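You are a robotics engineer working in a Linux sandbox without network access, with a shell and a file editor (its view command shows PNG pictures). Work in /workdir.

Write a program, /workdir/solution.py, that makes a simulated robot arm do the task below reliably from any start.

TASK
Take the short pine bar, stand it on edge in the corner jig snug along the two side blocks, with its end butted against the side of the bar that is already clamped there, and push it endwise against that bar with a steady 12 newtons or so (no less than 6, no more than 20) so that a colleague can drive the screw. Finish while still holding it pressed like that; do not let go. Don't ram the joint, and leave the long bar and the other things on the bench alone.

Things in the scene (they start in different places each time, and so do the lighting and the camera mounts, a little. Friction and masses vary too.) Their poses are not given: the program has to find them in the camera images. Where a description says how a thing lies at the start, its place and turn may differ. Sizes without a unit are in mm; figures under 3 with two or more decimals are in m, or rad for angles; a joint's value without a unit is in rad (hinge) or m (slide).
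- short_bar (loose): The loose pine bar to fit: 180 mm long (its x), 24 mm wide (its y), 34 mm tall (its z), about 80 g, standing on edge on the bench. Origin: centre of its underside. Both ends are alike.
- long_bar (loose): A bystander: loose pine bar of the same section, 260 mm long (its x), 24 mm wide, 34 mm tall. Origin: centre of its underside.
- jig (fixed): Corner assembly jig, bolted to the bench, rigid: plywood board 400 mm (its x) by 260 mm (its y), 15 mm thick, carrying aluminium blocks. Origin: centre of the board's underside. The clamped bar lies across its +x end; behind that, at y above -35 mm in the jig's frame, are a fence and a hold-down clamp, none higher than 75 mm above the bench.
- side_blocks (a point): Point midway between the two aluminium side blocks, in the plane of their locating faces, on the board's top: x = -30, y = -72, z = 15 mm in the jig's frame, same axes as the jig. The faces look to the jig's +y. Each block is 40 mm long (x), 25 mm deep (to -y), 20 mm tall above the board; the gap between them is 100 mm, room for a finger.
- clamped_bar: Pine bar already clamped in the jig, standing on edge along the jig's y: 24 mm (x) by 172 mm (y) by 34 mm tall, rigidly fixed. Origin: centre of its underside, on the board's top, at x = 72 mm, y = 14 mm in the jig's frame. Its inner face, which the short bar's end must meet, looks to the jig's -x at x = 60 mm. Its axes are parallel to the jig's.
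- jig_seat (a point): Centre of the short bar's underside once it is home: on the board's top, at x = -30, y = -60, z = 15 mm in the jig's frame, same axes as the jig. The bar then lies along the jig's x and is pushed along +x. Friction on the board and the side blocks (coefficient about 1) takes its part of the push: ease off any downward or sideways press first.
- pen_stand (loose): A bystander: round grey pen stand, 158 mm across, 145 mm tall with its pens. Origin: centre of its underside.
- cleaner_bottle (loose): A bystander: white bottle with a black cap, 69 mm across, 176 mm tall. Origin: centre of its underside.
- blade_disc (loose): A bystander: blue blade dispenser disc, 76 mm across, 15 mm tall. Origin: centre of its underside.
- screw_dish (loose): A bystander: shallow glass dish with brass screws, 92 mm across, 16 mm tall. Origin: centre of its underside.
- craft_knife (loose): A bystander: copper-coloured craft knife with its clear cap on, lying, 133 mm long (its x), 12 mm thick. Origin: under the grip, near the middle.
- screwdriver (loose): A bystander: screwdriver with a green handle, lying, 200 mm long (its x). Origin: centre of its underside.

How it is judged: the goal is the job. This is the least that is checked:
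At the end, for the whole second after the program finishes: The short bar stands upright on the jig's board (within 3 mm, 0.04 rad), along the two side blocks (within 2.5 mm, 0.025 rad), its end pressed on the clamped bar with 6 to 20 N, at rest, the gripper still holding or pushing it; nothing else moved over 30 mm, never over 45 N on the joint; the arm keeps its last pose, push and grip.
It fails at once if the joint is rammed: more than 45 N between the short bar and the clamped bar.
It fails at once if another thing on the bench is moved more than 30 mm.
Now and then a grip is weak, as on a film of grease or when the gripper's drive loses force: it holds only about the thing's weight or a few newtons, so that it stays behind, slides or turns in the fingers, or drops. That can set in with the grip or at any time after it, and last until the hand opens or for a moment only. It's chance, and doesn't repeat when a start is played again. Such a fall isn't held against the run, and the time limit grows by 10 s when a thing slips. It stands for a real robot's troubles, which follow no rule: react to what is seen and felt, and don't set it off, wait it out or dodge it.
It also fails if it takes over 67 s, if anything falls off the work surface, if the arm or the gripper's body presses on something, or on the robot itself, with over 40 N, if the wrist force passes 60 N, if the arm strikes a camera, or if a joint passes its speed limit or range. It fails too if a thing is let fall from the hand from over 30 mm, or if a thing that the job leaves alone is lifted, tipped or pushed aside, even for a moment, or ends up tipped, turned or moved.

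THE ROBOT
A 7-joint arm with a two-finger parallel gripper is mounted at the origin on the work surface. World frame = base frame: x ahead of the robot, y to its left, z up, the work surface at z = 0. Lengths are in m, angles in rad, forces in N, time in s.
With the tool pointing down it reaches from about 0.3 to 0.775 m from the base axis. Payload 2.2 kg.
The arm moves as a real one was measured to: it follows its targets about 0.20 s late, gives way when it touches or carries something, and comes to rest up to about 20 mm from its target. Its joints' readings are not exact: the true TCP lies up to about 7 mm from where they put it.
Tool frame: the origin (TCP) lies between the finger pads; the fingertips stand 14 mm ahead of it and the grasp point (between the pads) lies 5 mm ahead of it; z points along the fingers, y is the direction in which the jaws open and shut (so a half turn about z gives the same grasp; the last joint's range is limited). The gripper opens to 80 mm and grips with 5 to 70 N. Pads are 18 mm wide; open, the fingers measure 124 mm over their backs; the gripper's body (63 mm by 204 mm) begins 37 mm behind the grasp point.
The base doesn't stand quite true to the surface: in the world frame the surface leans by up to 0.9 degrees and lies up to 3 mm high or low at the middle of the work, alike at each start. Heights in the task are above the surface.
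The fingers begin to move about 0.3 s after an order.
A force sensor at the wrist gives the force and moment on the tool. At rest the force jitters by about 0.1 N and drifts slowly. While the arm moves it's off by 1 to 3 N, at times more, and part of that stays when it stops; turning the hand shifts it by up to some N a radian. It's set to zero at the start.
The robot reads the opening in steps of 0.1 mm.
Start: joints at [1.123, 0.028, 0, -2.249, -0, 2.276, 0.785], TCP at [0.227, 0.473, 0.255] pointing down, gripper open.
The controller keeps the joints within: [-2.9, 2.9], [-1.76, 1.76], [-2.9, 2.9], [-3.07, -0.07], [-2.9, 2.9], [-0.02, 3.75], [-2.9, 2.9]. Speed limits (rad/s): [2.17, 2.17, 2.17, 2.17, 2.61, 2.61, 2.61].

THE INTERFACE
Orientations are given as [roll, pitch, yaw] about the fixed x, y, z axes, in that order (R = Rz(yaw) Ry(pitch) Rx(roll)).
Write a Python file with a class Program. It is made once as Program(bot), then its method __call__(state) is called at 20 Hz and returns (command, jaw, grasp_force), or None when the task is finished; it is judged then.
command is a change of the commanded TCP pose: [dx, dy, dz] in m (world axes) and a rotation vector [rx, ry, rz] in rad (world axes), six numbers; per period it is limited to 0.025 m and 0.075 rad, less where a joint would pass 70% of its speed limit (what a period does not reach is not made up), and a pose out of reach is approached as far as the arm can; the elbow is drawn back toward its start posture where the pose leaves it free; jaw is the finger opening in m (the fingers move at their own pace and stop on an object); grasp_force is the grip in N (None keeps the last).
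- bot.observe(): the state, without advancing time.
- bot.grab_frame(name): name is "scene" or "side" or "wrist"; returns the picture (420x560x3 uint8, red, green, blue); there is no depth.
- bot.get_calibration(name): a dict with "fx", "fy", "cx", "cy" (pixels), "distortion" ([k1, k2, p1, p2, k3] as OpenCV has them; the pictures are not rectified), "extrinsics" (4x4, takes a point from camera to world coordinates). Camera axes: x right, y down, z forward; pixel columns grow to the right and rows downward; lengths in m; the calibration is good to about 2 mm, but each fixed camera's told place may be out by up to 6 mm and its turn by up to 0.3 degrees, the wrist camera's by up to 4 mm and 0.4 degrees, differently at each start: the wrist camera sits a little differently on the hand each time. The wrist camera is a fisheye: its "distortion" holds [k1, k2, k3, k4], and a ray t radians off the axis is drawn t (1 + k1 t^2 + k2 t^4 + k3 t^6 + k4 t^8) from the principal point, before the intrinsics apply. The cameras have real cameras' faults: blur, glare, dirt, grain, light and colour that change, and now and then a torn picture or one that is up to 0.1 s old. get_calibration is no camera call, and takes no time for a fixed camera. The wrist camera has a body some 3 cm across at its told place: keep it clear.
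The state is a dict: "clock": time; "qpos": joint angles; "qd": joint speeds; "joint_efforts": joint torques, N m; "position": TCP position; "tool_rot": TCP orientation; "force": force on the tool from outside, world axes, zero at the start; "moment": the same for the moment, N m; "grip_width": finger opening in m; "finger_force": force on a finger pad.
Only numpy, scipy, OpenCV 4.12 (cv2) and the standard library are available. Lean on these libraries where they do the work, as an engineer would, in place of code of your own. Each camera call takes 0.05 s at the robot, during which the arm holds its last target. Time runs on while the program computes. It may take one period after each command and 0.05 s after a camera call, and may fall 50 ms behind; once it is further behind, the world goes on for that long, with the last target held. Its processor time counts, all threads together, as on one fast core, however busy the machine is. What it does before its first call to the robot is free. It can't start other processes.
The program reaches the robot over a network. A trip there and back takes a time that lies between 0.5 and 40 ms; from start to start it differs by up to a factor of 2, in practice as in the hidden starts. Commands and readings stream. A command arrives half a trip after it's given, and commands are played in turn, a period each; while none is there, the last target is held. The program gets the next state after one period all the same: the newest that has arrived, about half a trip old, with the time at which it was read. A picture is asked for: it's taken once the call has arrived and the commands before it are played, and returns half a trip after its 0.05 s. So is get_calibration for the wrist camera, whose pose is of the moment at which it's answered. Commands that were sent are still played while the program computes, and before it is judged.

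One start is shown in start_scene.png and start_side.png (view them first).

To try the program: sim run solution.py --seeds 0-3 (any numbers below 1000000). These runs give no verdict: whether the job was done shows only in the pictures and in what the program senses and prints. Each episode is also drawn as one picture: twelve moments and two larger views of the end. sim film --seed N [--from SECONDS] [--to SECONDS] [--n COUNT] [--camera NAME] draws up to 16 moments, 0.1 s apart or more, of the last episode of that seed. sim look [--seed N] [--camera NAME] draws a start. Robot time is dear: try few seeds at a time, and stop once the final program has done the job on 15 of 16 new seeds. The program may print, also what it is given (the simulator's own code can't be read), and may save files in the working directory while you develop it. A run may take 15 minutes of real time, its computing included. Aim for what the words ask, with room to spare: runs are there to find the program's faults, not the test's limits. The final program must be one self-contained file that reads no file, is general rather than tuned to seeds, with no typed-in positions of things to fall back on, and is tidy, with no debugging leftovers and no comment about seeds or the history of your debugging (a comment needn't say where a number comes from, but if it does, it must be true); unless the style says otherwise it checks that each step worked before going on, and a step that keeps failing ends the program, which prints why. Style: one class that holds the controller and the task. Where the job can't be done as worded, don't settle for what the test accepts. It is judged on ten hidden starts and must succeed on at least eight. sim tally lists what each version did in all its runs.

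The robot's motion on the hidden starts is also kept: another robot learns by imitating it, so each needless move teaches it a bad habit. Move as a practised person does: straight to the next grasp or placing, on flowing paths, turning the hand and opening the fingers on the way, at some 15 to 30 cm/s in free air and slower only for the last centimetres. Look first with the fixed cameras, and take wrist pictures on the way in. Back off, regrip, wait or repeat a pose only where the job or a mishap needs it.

View /workdir/start_scene.png

View /workdir/start_side.png

```bash
cd /workdir; ls -la; sim --help; nproc; python3 -c "import cv2,scipy,numpy;print(cv2.__version__,scipy.__version__,numpy.__version__)"; python3 -c "import matplotlib"
```

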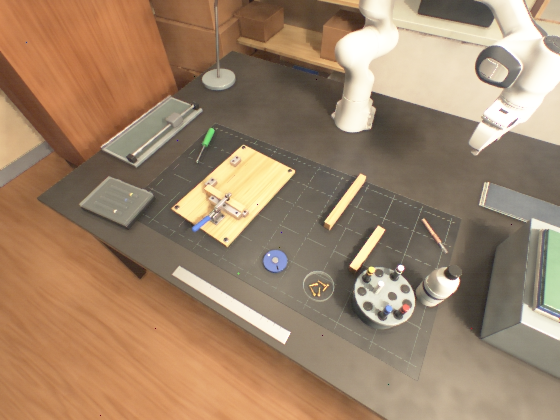

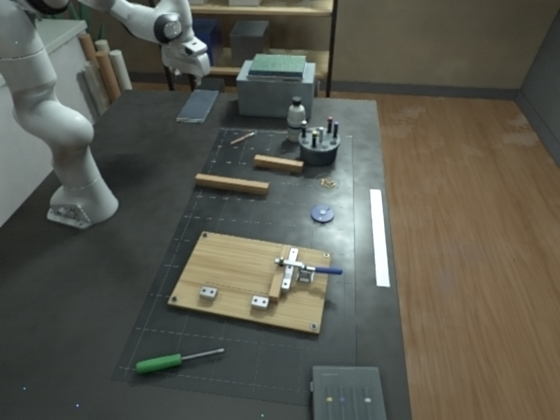

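```text
total 588
drwxr-xr-x  3 agent agent   4096 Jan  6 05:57 .
drwxr-xr-x 23 root  root    4096 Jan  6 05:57 ..
drwxr-xr-x  2 agent agent   4096 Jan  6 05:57 pics
-rw-r--r--  1 agent agent 333110 Jan  1  1970 start_scene.png
-rw-r--r--  1 agent agent 252470 Jan  1  1970 start_side.png
usage: sim [-h] {run,look,film,tally} ...

positional arguments:
  {run,look,film,tally}

options:
  -h, --help            show this help message and exit
4
4.12.0 1.16.1 2.3.5
Traceback (most recent call last):
  File "<string>", line 1, in <module>
    import matplotlib
ModuleNotFoundError: No module named 'matplotlib'
```

```bash
cd /workdir; for c in run look film tally; do sim $c --help; done; ls pics; sim tally; sim look --seed 1; ls pics
```

```text
usage: sim run [-h] [--seeds SEEDS] [--film] program

positional arguments:
  program

options:
  -h, --help     show this help message and exit
  --seeds SEEDS
  --film
usage: sim look [-h] [--seed SEED] [--camera CAMERA]

options:
  -h, --help       show this help message and exit
  --seed SEED
  --camera CAMERA
usage: sim film [-h] [--seed SEED] [--from START] [--to STOP] [--n N]
                [--camera CAMERA]

options:
  -h, --help       show this help message and exit
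  --seed SEED
  --from START
  --to STOP
  --n N
  --camera CAMERA
usage: sim tally [-h] [program]

positional arguments:
  program

options:
  -h, --help  show this help message and exit
no runs yet
picture: /workdir/pics/look_1.png
look_1.png
```

View /workdir/pics/look_1.png

```bash
cd /workdir; mkdir -p data; cat > grab.py <<'E'
import numpy as np, cv2, pickle, time, os
class Program:
    def __init__(s, bot):
        s.bot=bot
    def __call__(s, st):
        d={'state':st}
        for n in ('scene','side','wrist'):
            d[n]=[s.bot.grab_frame(n) for _ in range(3)]; d[n+'_cal']=s.bot.get_calibration(n)
        k=len(os.listdir('/workdir/data'))
        pickle.dump(d,open('/workdir/data/g%d_%d.pkl'%(k,os.getpid()),'wb'))
        np.set_printoptions(precision=4,suppress=True)
        print(k,os.getpid(),st, s.bot.observe()['clock'])
        for n in ('scene','side','wrist'): print(n,d[n+'_cal'])
        return None
E
time sim run grab.py --seeds 0-1; ls data pics
```

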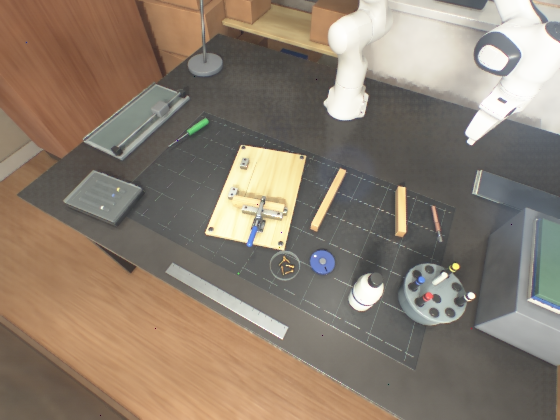

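```text
seed 0: ran (1.77 s)
  peaks (forces smoothed over 0.04 s; joint_speed as a share of its limit): {'wrist_N': 0.04, 'joint_speed': 0.0}
  printed:
    1 950 {'clock': 0.0, 'qpos': array([ 1.1229,  0.0296,  0.0001, -2.2542,  0.    ,  2.276 ,  0.7854]), 'qd': array([-0.0017, -0.0007, -0.0016, -0.0008,  0.0005,  0.0023,  0.0002]), 'joint_efforts': array([  0.1161, -29.8455,   0.1847,  21.9046,   0.4734,   2.5716,
             0.0342]), 'position': array([0.2263, 0.4711, 0.2514]), 'tool_rot': array([-3.1416,  0.0077,  1.123 ]), 'force': array([0., 0., 0.]), 'moment': array([-0.0021, -0.0013, -0.0031]), 'finger_force': 0.0, 'grip_width': 0.080512} 0.4667
    scene {'fx': 294.62222222222226, 'fy': 294.62222222222226, 'cx': 279.5, 'cy': 209.5, 'distortion': array([ 0.003 , -0.0001,  0.    ,  0.    ,  0.    ]), 'extrinsics': array([[-0.517 ,  0.7233, -0.4577,  1.0704],
           [ 0.856 ,  0.437 , -0.2763,  0.2794],
           [ 0.0001, -0.5346, -0.8451,  0.8852],
           [ 0.    ,  0.    ,  0.    ,  1.    ]])}
    side {'fx': 373.2633333333334, 'fy': 373.2633333333334, 'cx': 279.5, 'cy': 209.5, 'distortion': array([-0.05,  0.06,  0.  ,  0.  ,  0.  ]), 'extrinsics': array([[ 0.9851,  0.1275, -0.1156,  0.7582],
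           [ 0.1719, -0.6982,  0.695 , -0.8007],
           [ 0.0079, -0.7045, -0.7096,  0.8513],
           [ 0.    ,  0.    ,  0.    ,  1.    ]])}
    wrist {'fx': 366.8875, 'fy': 366.625, 'cx': 279.5, 'cy': 209.5, 'distortion': array([-0.012,  0.   ,  0.   ,  0.   ]), 'extrinsics': array([[ 0.901 , -0.4078, -0.1477,  0.2649],
           [-0.4337, -0.8477, -0.3055,  0.5331],
           [-0.0007,  0.3394, -0.9407,  0.3301],
           [ 0.    ,  0.    ,  0.    ,  1.    ]])}
seed 1: ran (1.77 s)
  peaks (forces smoothed over 0.04 s; joint_speed as a share of its limit): {'wrist_N': 0.04, 'joint_speed': 0.0}
  printed:
    0 949 {'clock': 0.0, 'qpos': array([ 1.1229,  0.0296,  0.0001, -2.2542,  0.    ,  2.276 ,  0.7854]), 'qd': array([-0.0014, -0.    ,  0.0016,  0.0006,  0.0007,  0.001 ,  0.0007]), 'joint_efforts': array([  0.1205, -29.8127,   0.2004,  21.9436,   0.5026,   2.5842,
             0.0337]), 'position': array([0.2263, 0.4711, 0.2514]), 'tool_rot': array([-3.1416,  0.0077,  1.123 ]), 'force': array([0., 0., 0.]), 'moment': array([ 0.0031, -0.007 ,  0.0021]), 'finger_force': 0.0, 'grip_width': 0.080512} 0.4667
    scene {'fx': 294.62222222222226, 'fy': 294.62222222222226, 'cx': 279.5, 'cy': 209.5, 'distortion': array([ 0.003 , -0.0001,  0.    ,  0.    ,  0.    ]), 'extrinsics': array([[-0.47  ,  0.7443, -0.4746,  1.0733],
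           [ 0.8827,  0.3953, -0.2542,  0.2577],
           [-0.0016, -0.5384, -0.8427,  0.847 ],
           [ 0.    ,  0.    ,  0.    ,  1.    ]])}
    side {'fx': 373.2633333333334, 'fy': 373.2633333333334, 'cx': 279.5, 'cy': 209.5, 'distortion': array([-0.05,  0.06,  0.  ,  0.  ,  0.  ]), 'extrinsics': array([[ 0.989 ,  0.0925, -0.1154,  0.7578],
           [ 0.1467, -0.7121,  0.6866, -0.7862],
           [-0.0187, -0.696 , -0.7178,  0.8656],
           [ 0.    ,  0.    ,  0.    ,  1.    ]])}
    wrist {'fx': 366.8875, 'fy': 366.625, 'cx': 279.5, 'cy': 209.5, 'distortion': array([-0.012,  0.   ,  0.   ,  0.   ]), 'extrinsics': array([[ 0.901 , -0.4078, -0.1477,  0.2649],
           [-0.4337, -0.8477, -0.3055,  0.5331],
           [-0.0007,  0.3394, -0.9407,  0.3301],
           [ 0.    ,  0.    ,  0.    ,  1.    ]])}
2 run
data:
g0_949.pkl
g1_950.pkl

pics:
look_1.png

real	0m8.171s
user	0m0.042s
sys	0m0.004s
```

```bash
cd /workdir; mv data/g0_949.pkl data/s1.pkl; mv data/g1_950.pkl data/s0.pkl; cat > grab.py <<'E'
import numpy as np, cv2, pickle, time, os
class Program:
    def __init__(s, bot):
        s.bot=bot
    def __call__(s, st):
        d={'state':st}
        for n in ('scene','side','wrist'):
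            d[n]=[s.bot.grab_frame(n) for _ in range(2)]; d[n+'_cal']=s.bot.get_calibration(n)
        f='/workdir/data/g%d.pkl'%(os.getpid())
        pickle.dump(d,open(f,'wb'))
        print('FILE',f)
        return None
E
sim run grab.py --seeds 2-15 > log.txt; python3 - <<'E'
import re,os
for s,f in re.findall(r'seed (\d+):.*?FILE (\S+)',open('log.txt').read(),re.S): os.rename(f,'data/s%s.pkl'%s)
import pickle,cv2,numpy as np
D=[pickle.load(open('data/s%d.pkl'%i,'rb')) for i in range(16)]
for n in ('scene','side'):
  for h in (0,1):
    im=np.vstack([np.hstack([D[h*8+r*3+c][n][0] if r*3+c<8 else D[h*8]['wrist'][0] for c in range(3)]) for r in range(3)])
    cv2.imwrite('pics/m_%s%d.png'%(n,h),im[...,::-1])
E
```

View /workdir/pics/m_scene0.png

View /workdir/pics/m_side0.png

View /workdir/pics/m_scene1.png

View /workdir/pics/m_side1.png

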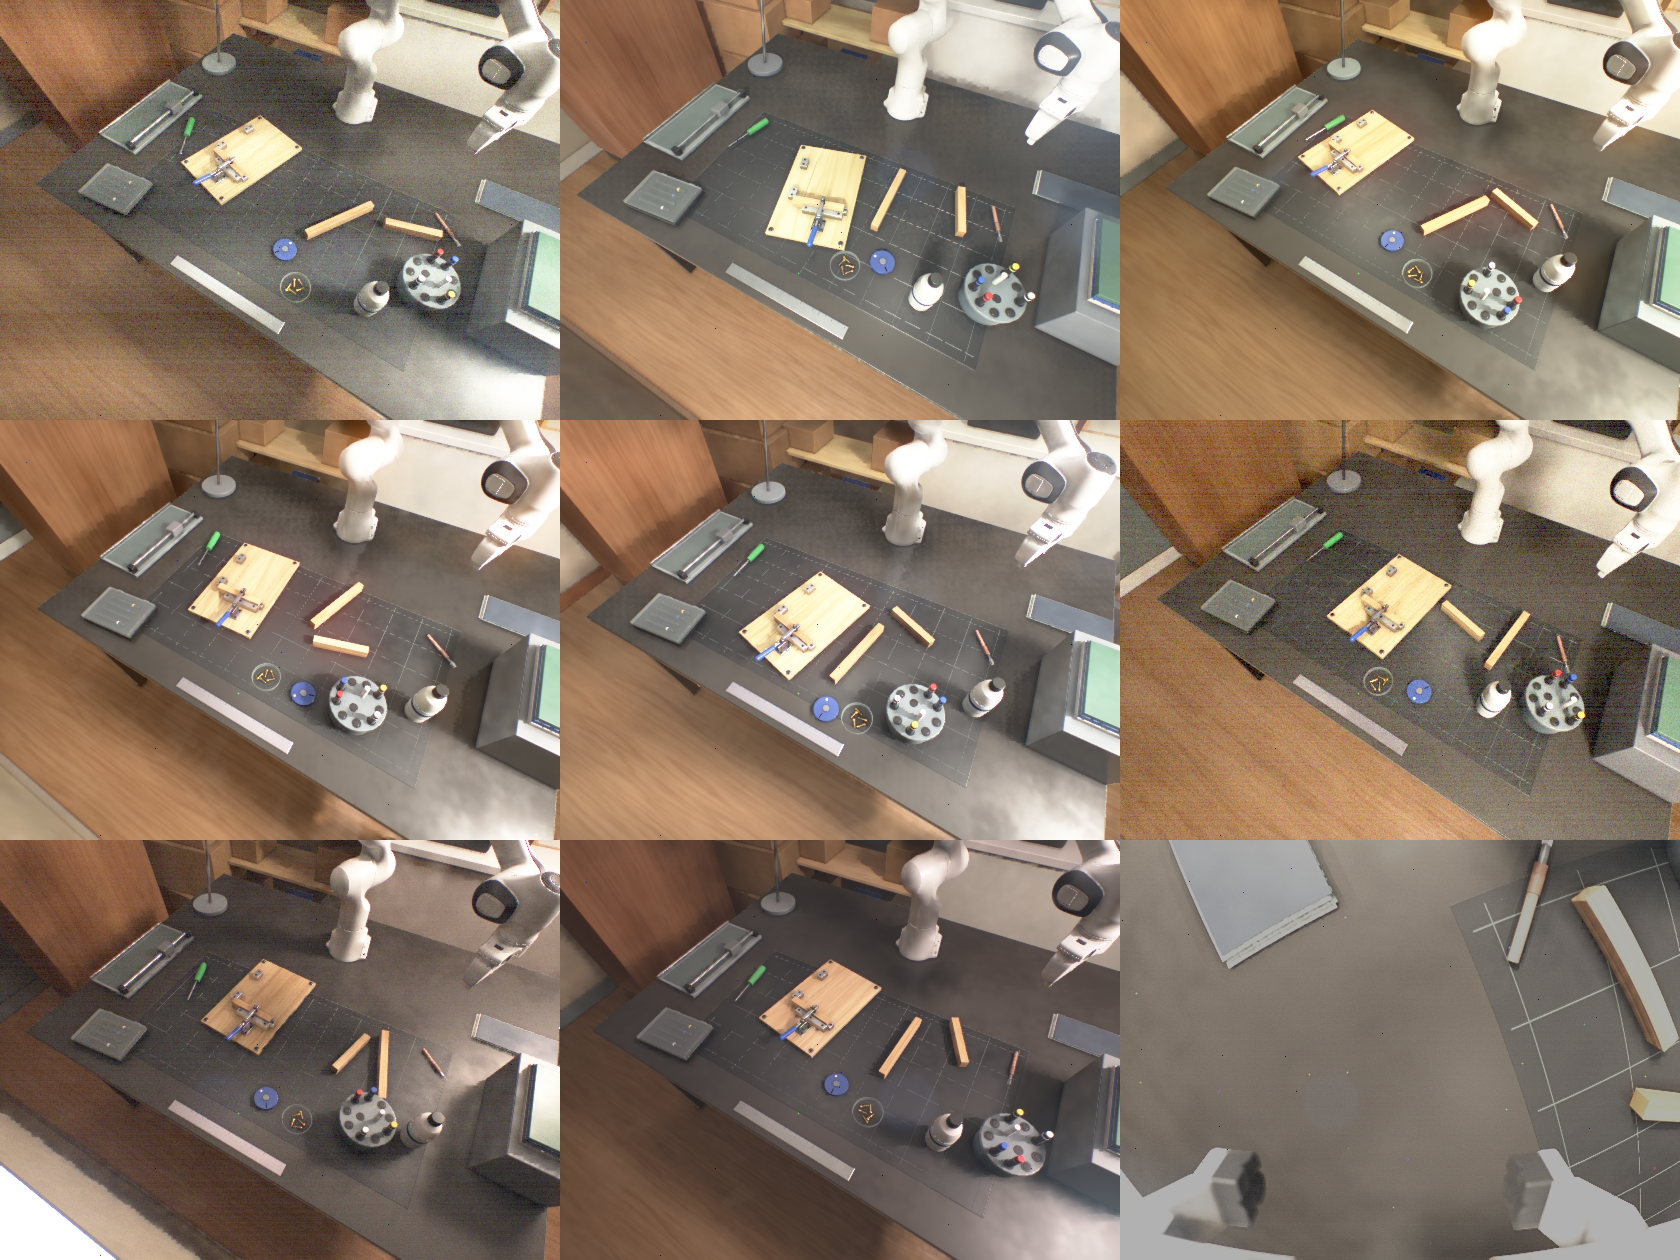

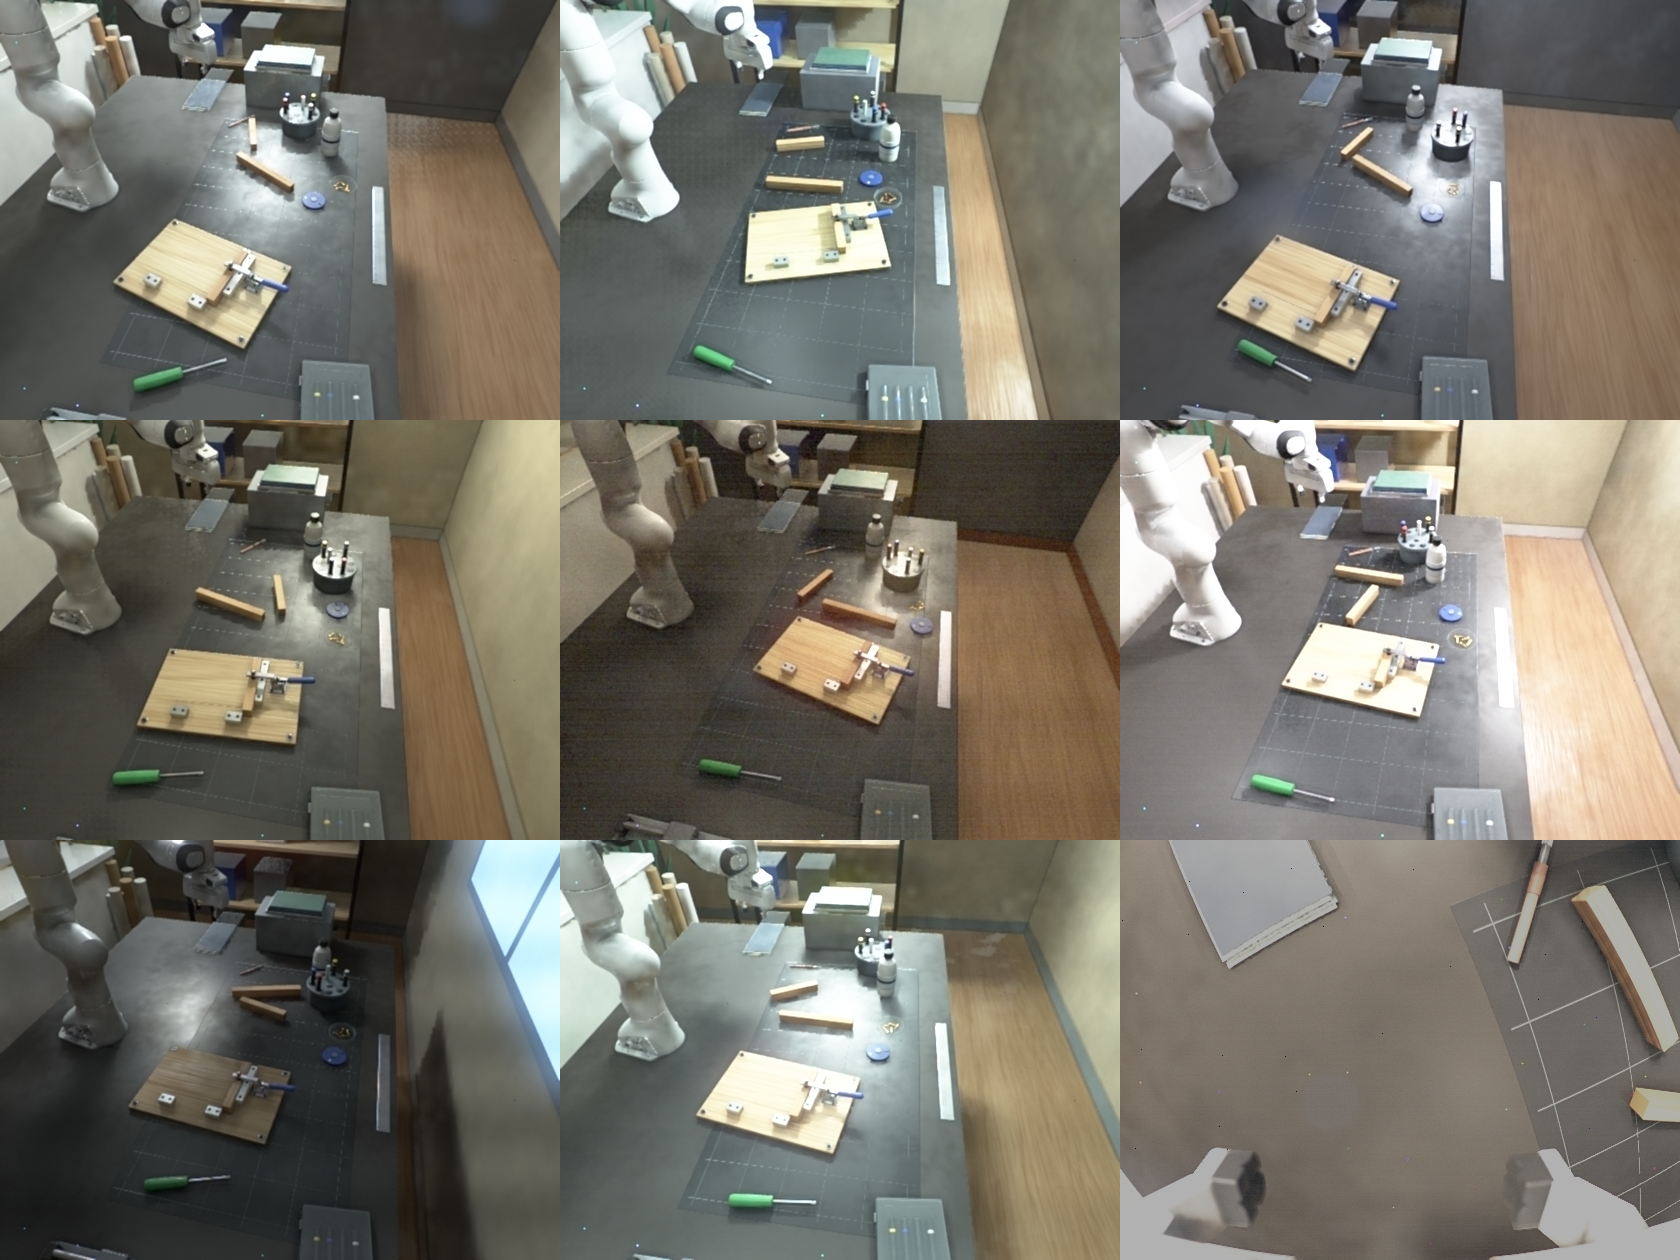

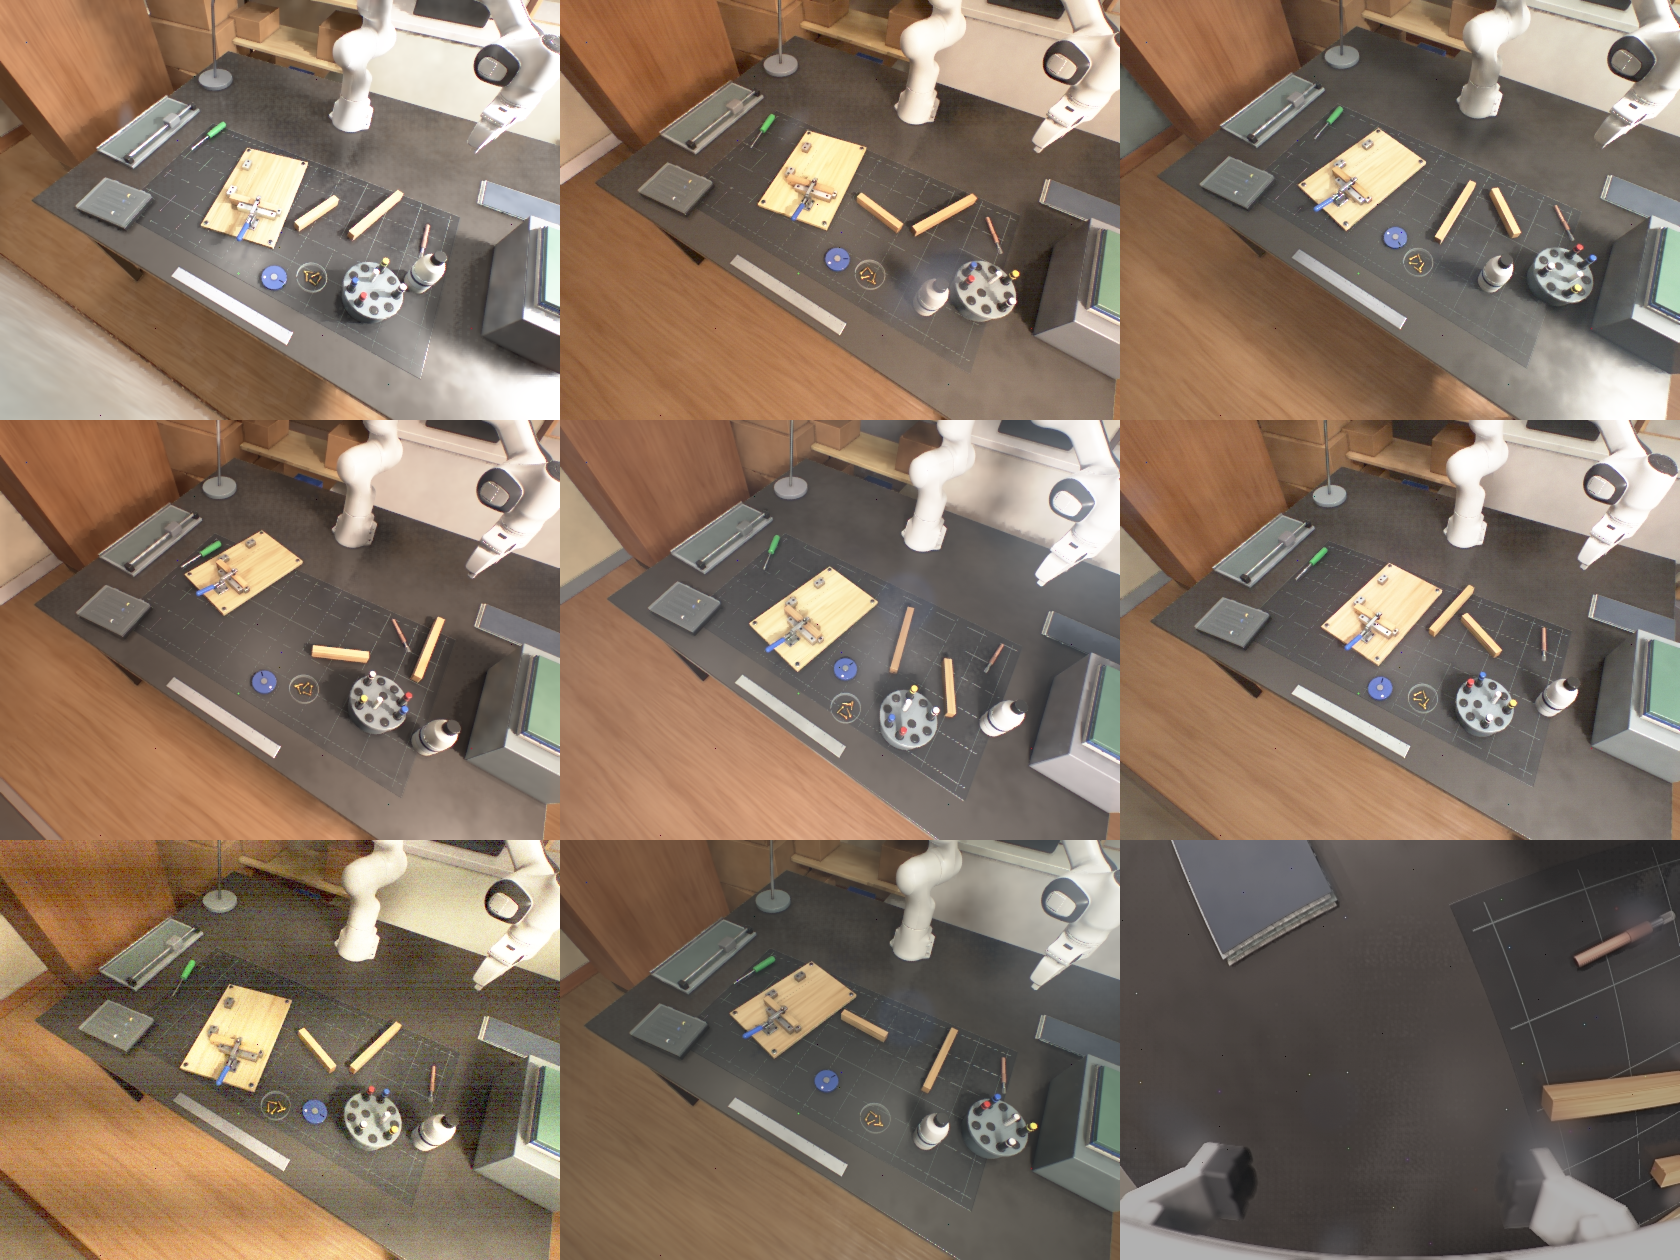

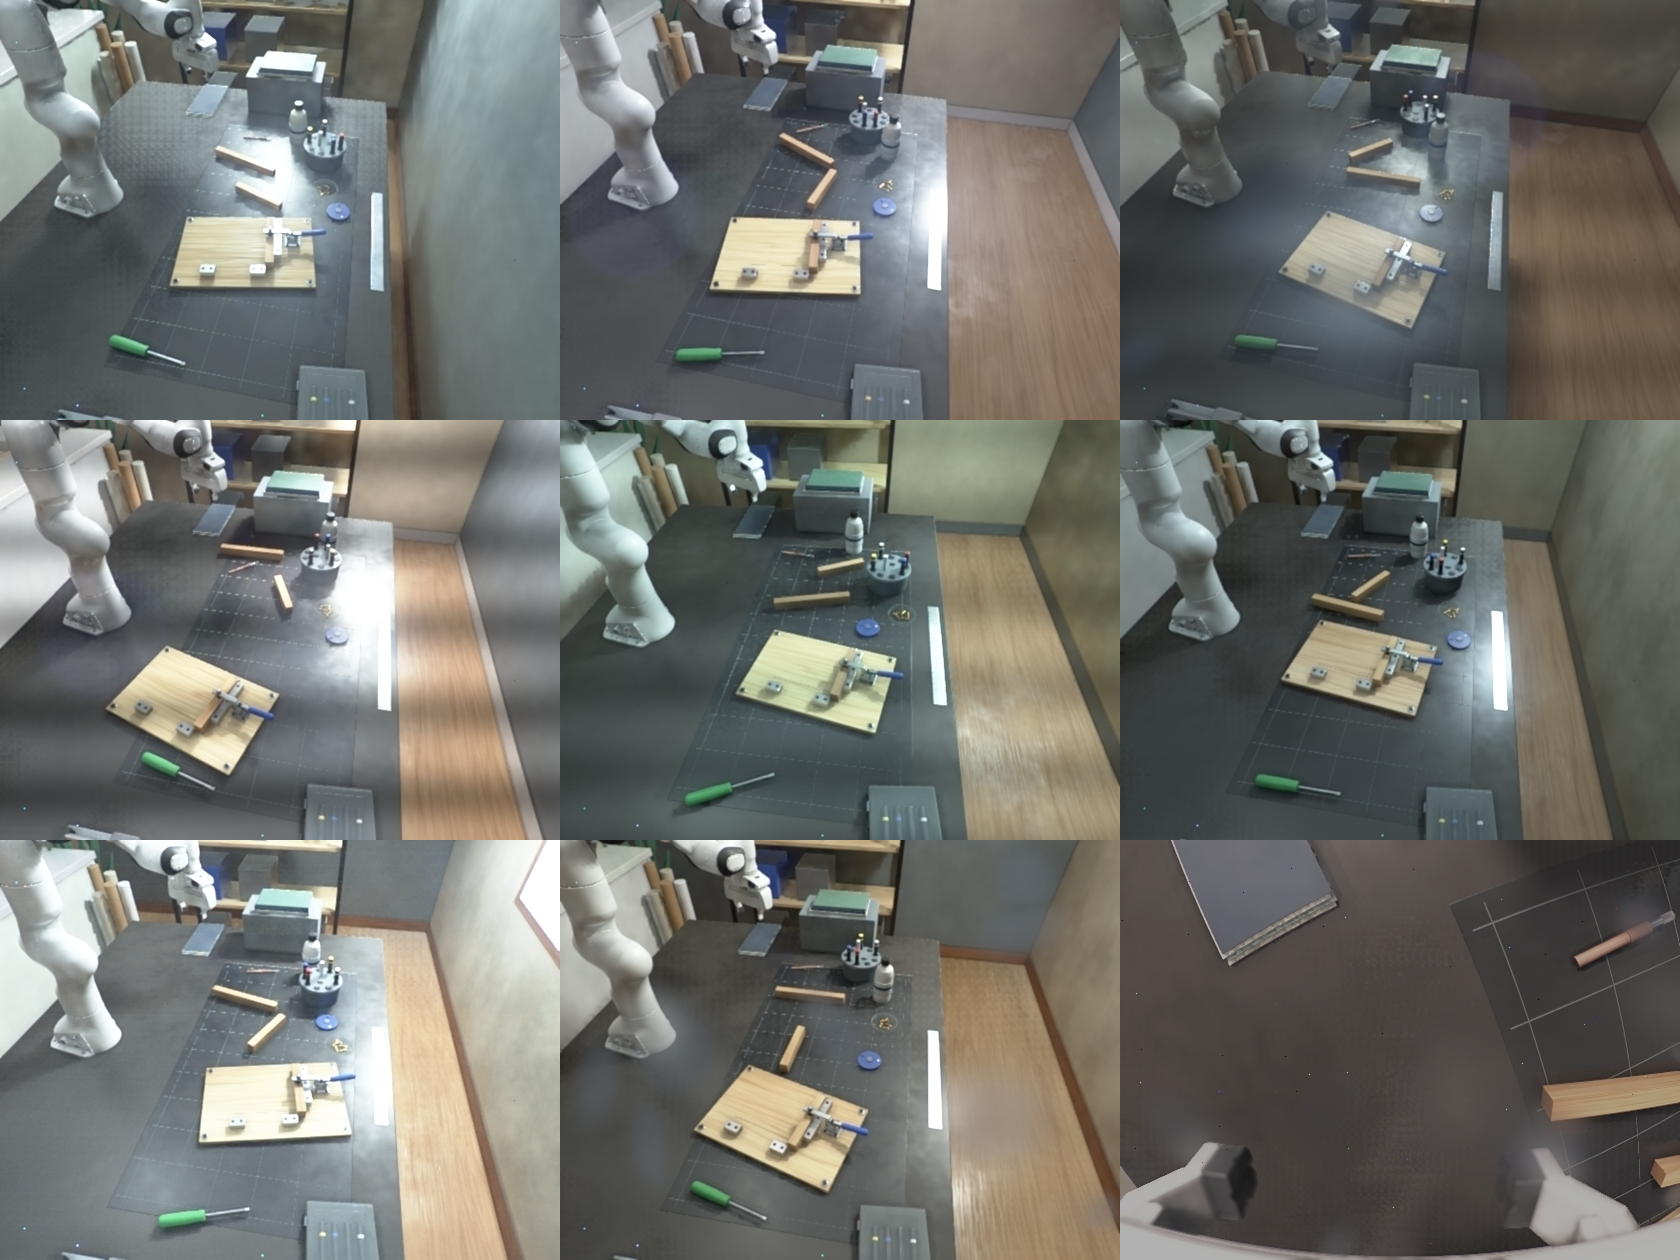

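```bash
cd /workdir; cat > util.py <<'E'
import pickle,cv2,numpy as np
def load(i): return pickle.load(open('data/s%d.pkl'%i,'rb'))
def proj(cal,P):
    E=cal['extrinsics']; c=(P-E[:3,3])@E[:3,:3]; x=c[...,:2]/c[...,2:]; r2=(x**2).sum(-1,keepdims=True); d=cal['distortion']
    if len(d)==4:
        r=np.sqrt(r2)+1e-12; t=np.arctan(r); x=x*t*(1+d[0]*t*t)/r
    else: x=x*(1+d[0]*r2+d[1]*r2*r2)
    return x*[cal['fx'],cal['fy']]+[cal['cx'],cal['cy']]
def top(im,cal,z,x=(0.2,0.9),y=(-0.55,0.65),res=0.002):
    X,Y=np.meshgrid(np.arange(*x,res),np.arange(*y,res),indexing='ij')
    uv=proj(cal,np.stack([X,Y,X*0+z],-1)).astype(np.float32)
    return cv2.remap(im,uv,None,cv2.INTER_CUBIC)
E
python3 - <<'E'
from util import *
rows=[]
for i in (0,6,8,12):
    d=load(i); r=[top(d[n][0],d[n+'_cal'],0.034) for n in ('scene','side')]
    w=[np.clip((a[...,0].astype(float)-a[...,2])*2,0,255) for a in r]
    rows.append(np.hstack(r+[np.dstack([w[0],w[1],w[1]]).astype(np.uint8)]))
cv2.imwrite('pics/t.png',np.vstack(rows)[...,::-1])
E
```

View /workdir/pics/t.png

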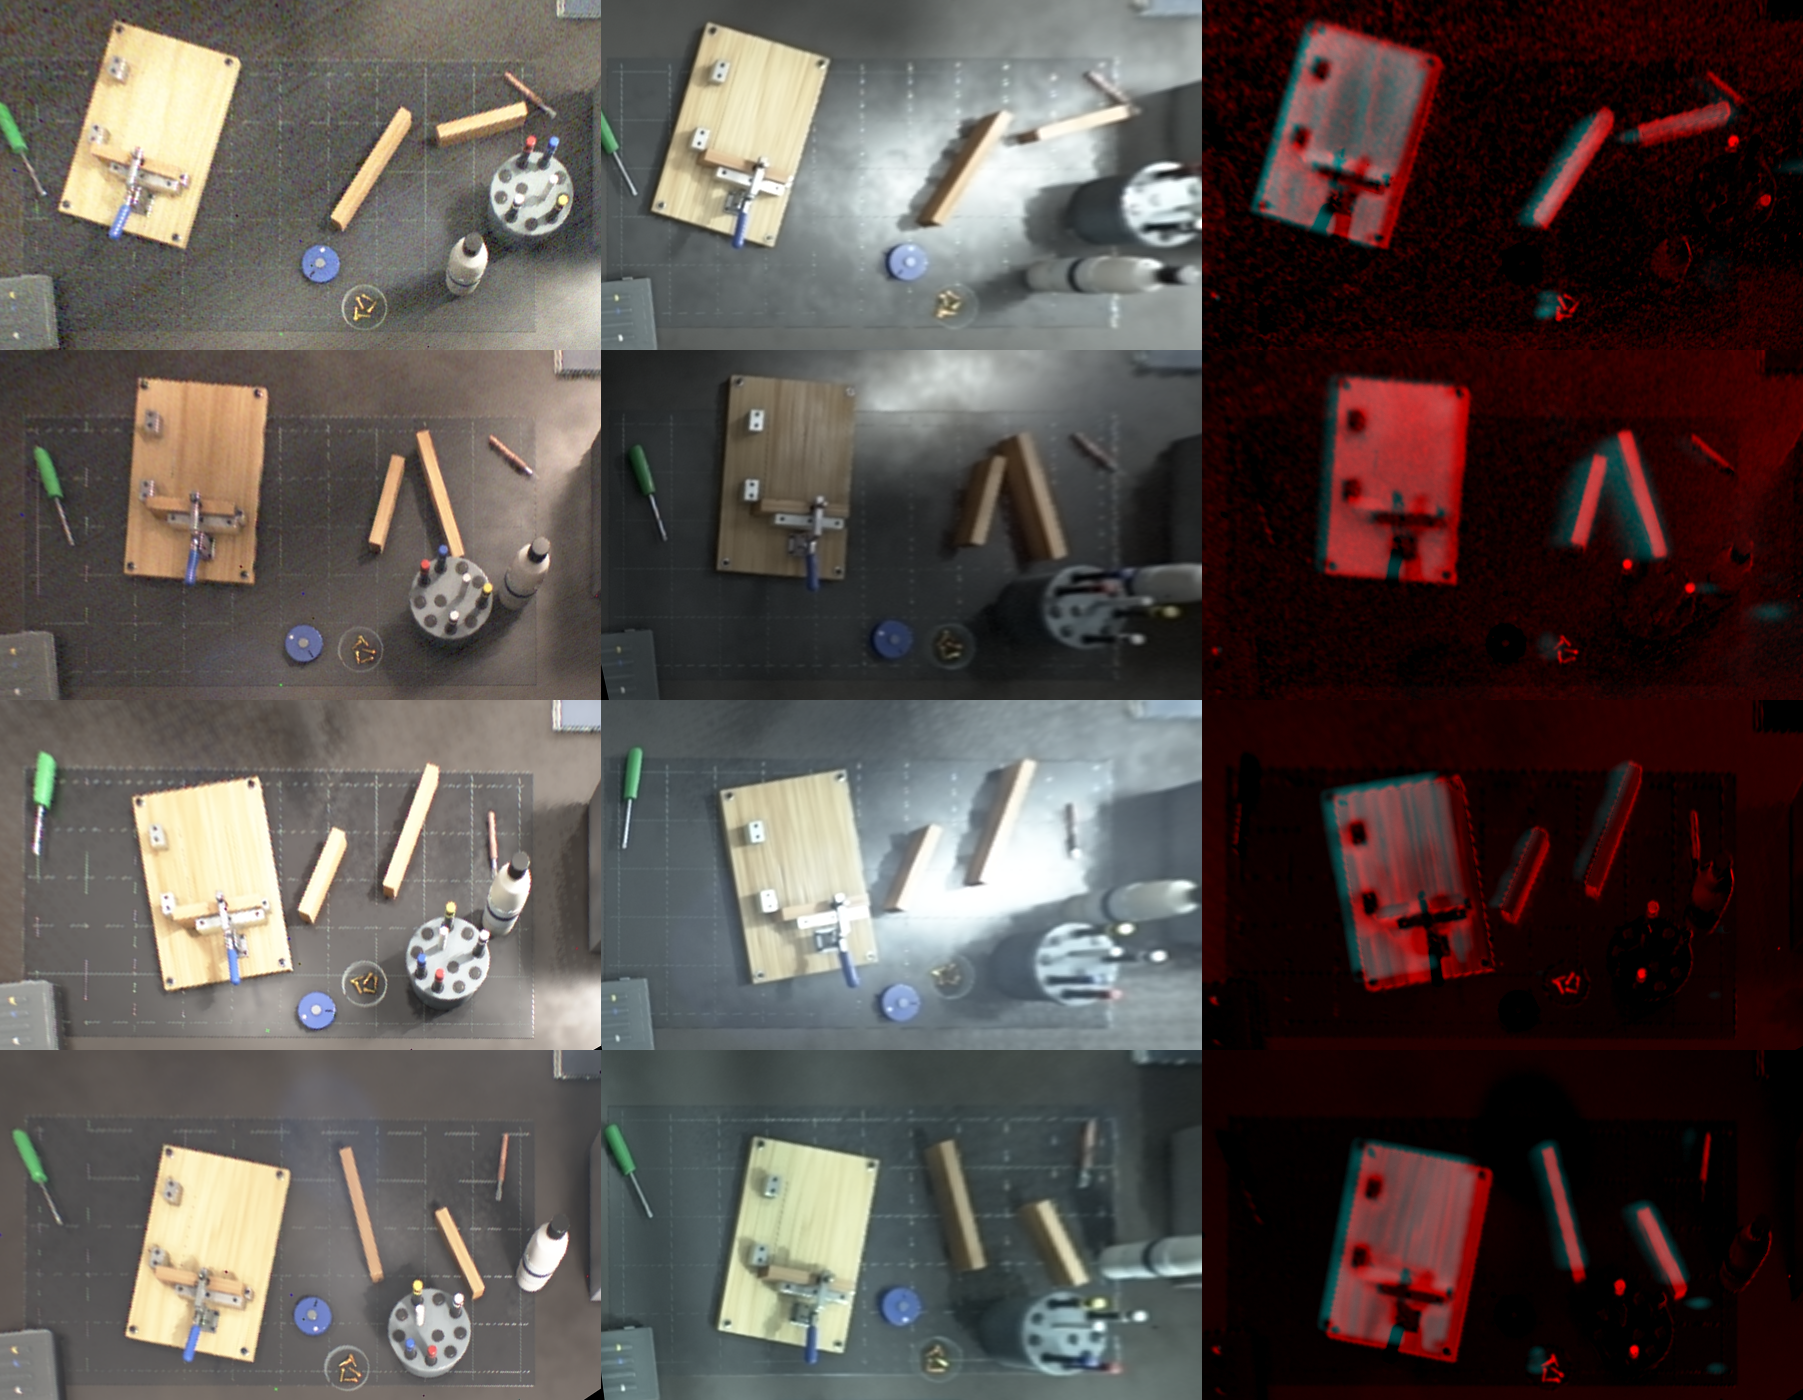

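```bash
cd /workdir; python3 - <<'E'
from util import *
rows=[]
for i in (1,3,12):
    d=load(i)
    a=cv2.resize(d['scene'][0][210:350,330:530],None,fx=4,fy=4,interpolation=cv2.INTER_CUBIC)
    b=cv2.resize(d['side'][0][60:200,220:420],None,fx=4,fy=4,interpolation=cv2.INTER_CUBIC)
    rows.append(np.hstack([a,b]))
cv2.imwrite('pics/t.png',np.vstack(rows)[...,::-1])
d=load(3)
rows=[]
for z in (0.05,0.06,0.07,0.08):
    r=[top(d[n][0],d[n+'_cal'],z,x=(0.55,0.9),y=(0.1,0.6),res=0.001) for n in ('scene','side')]
    rows.append(np.hstack(r+[r[0]//2+r[1]//2]))
cv2.imwrite('pics/t2.png',np.vstack(rows)[...,::-1])
E
```

View /workdir/pics/t.png

View /workdir/pics/t2.png

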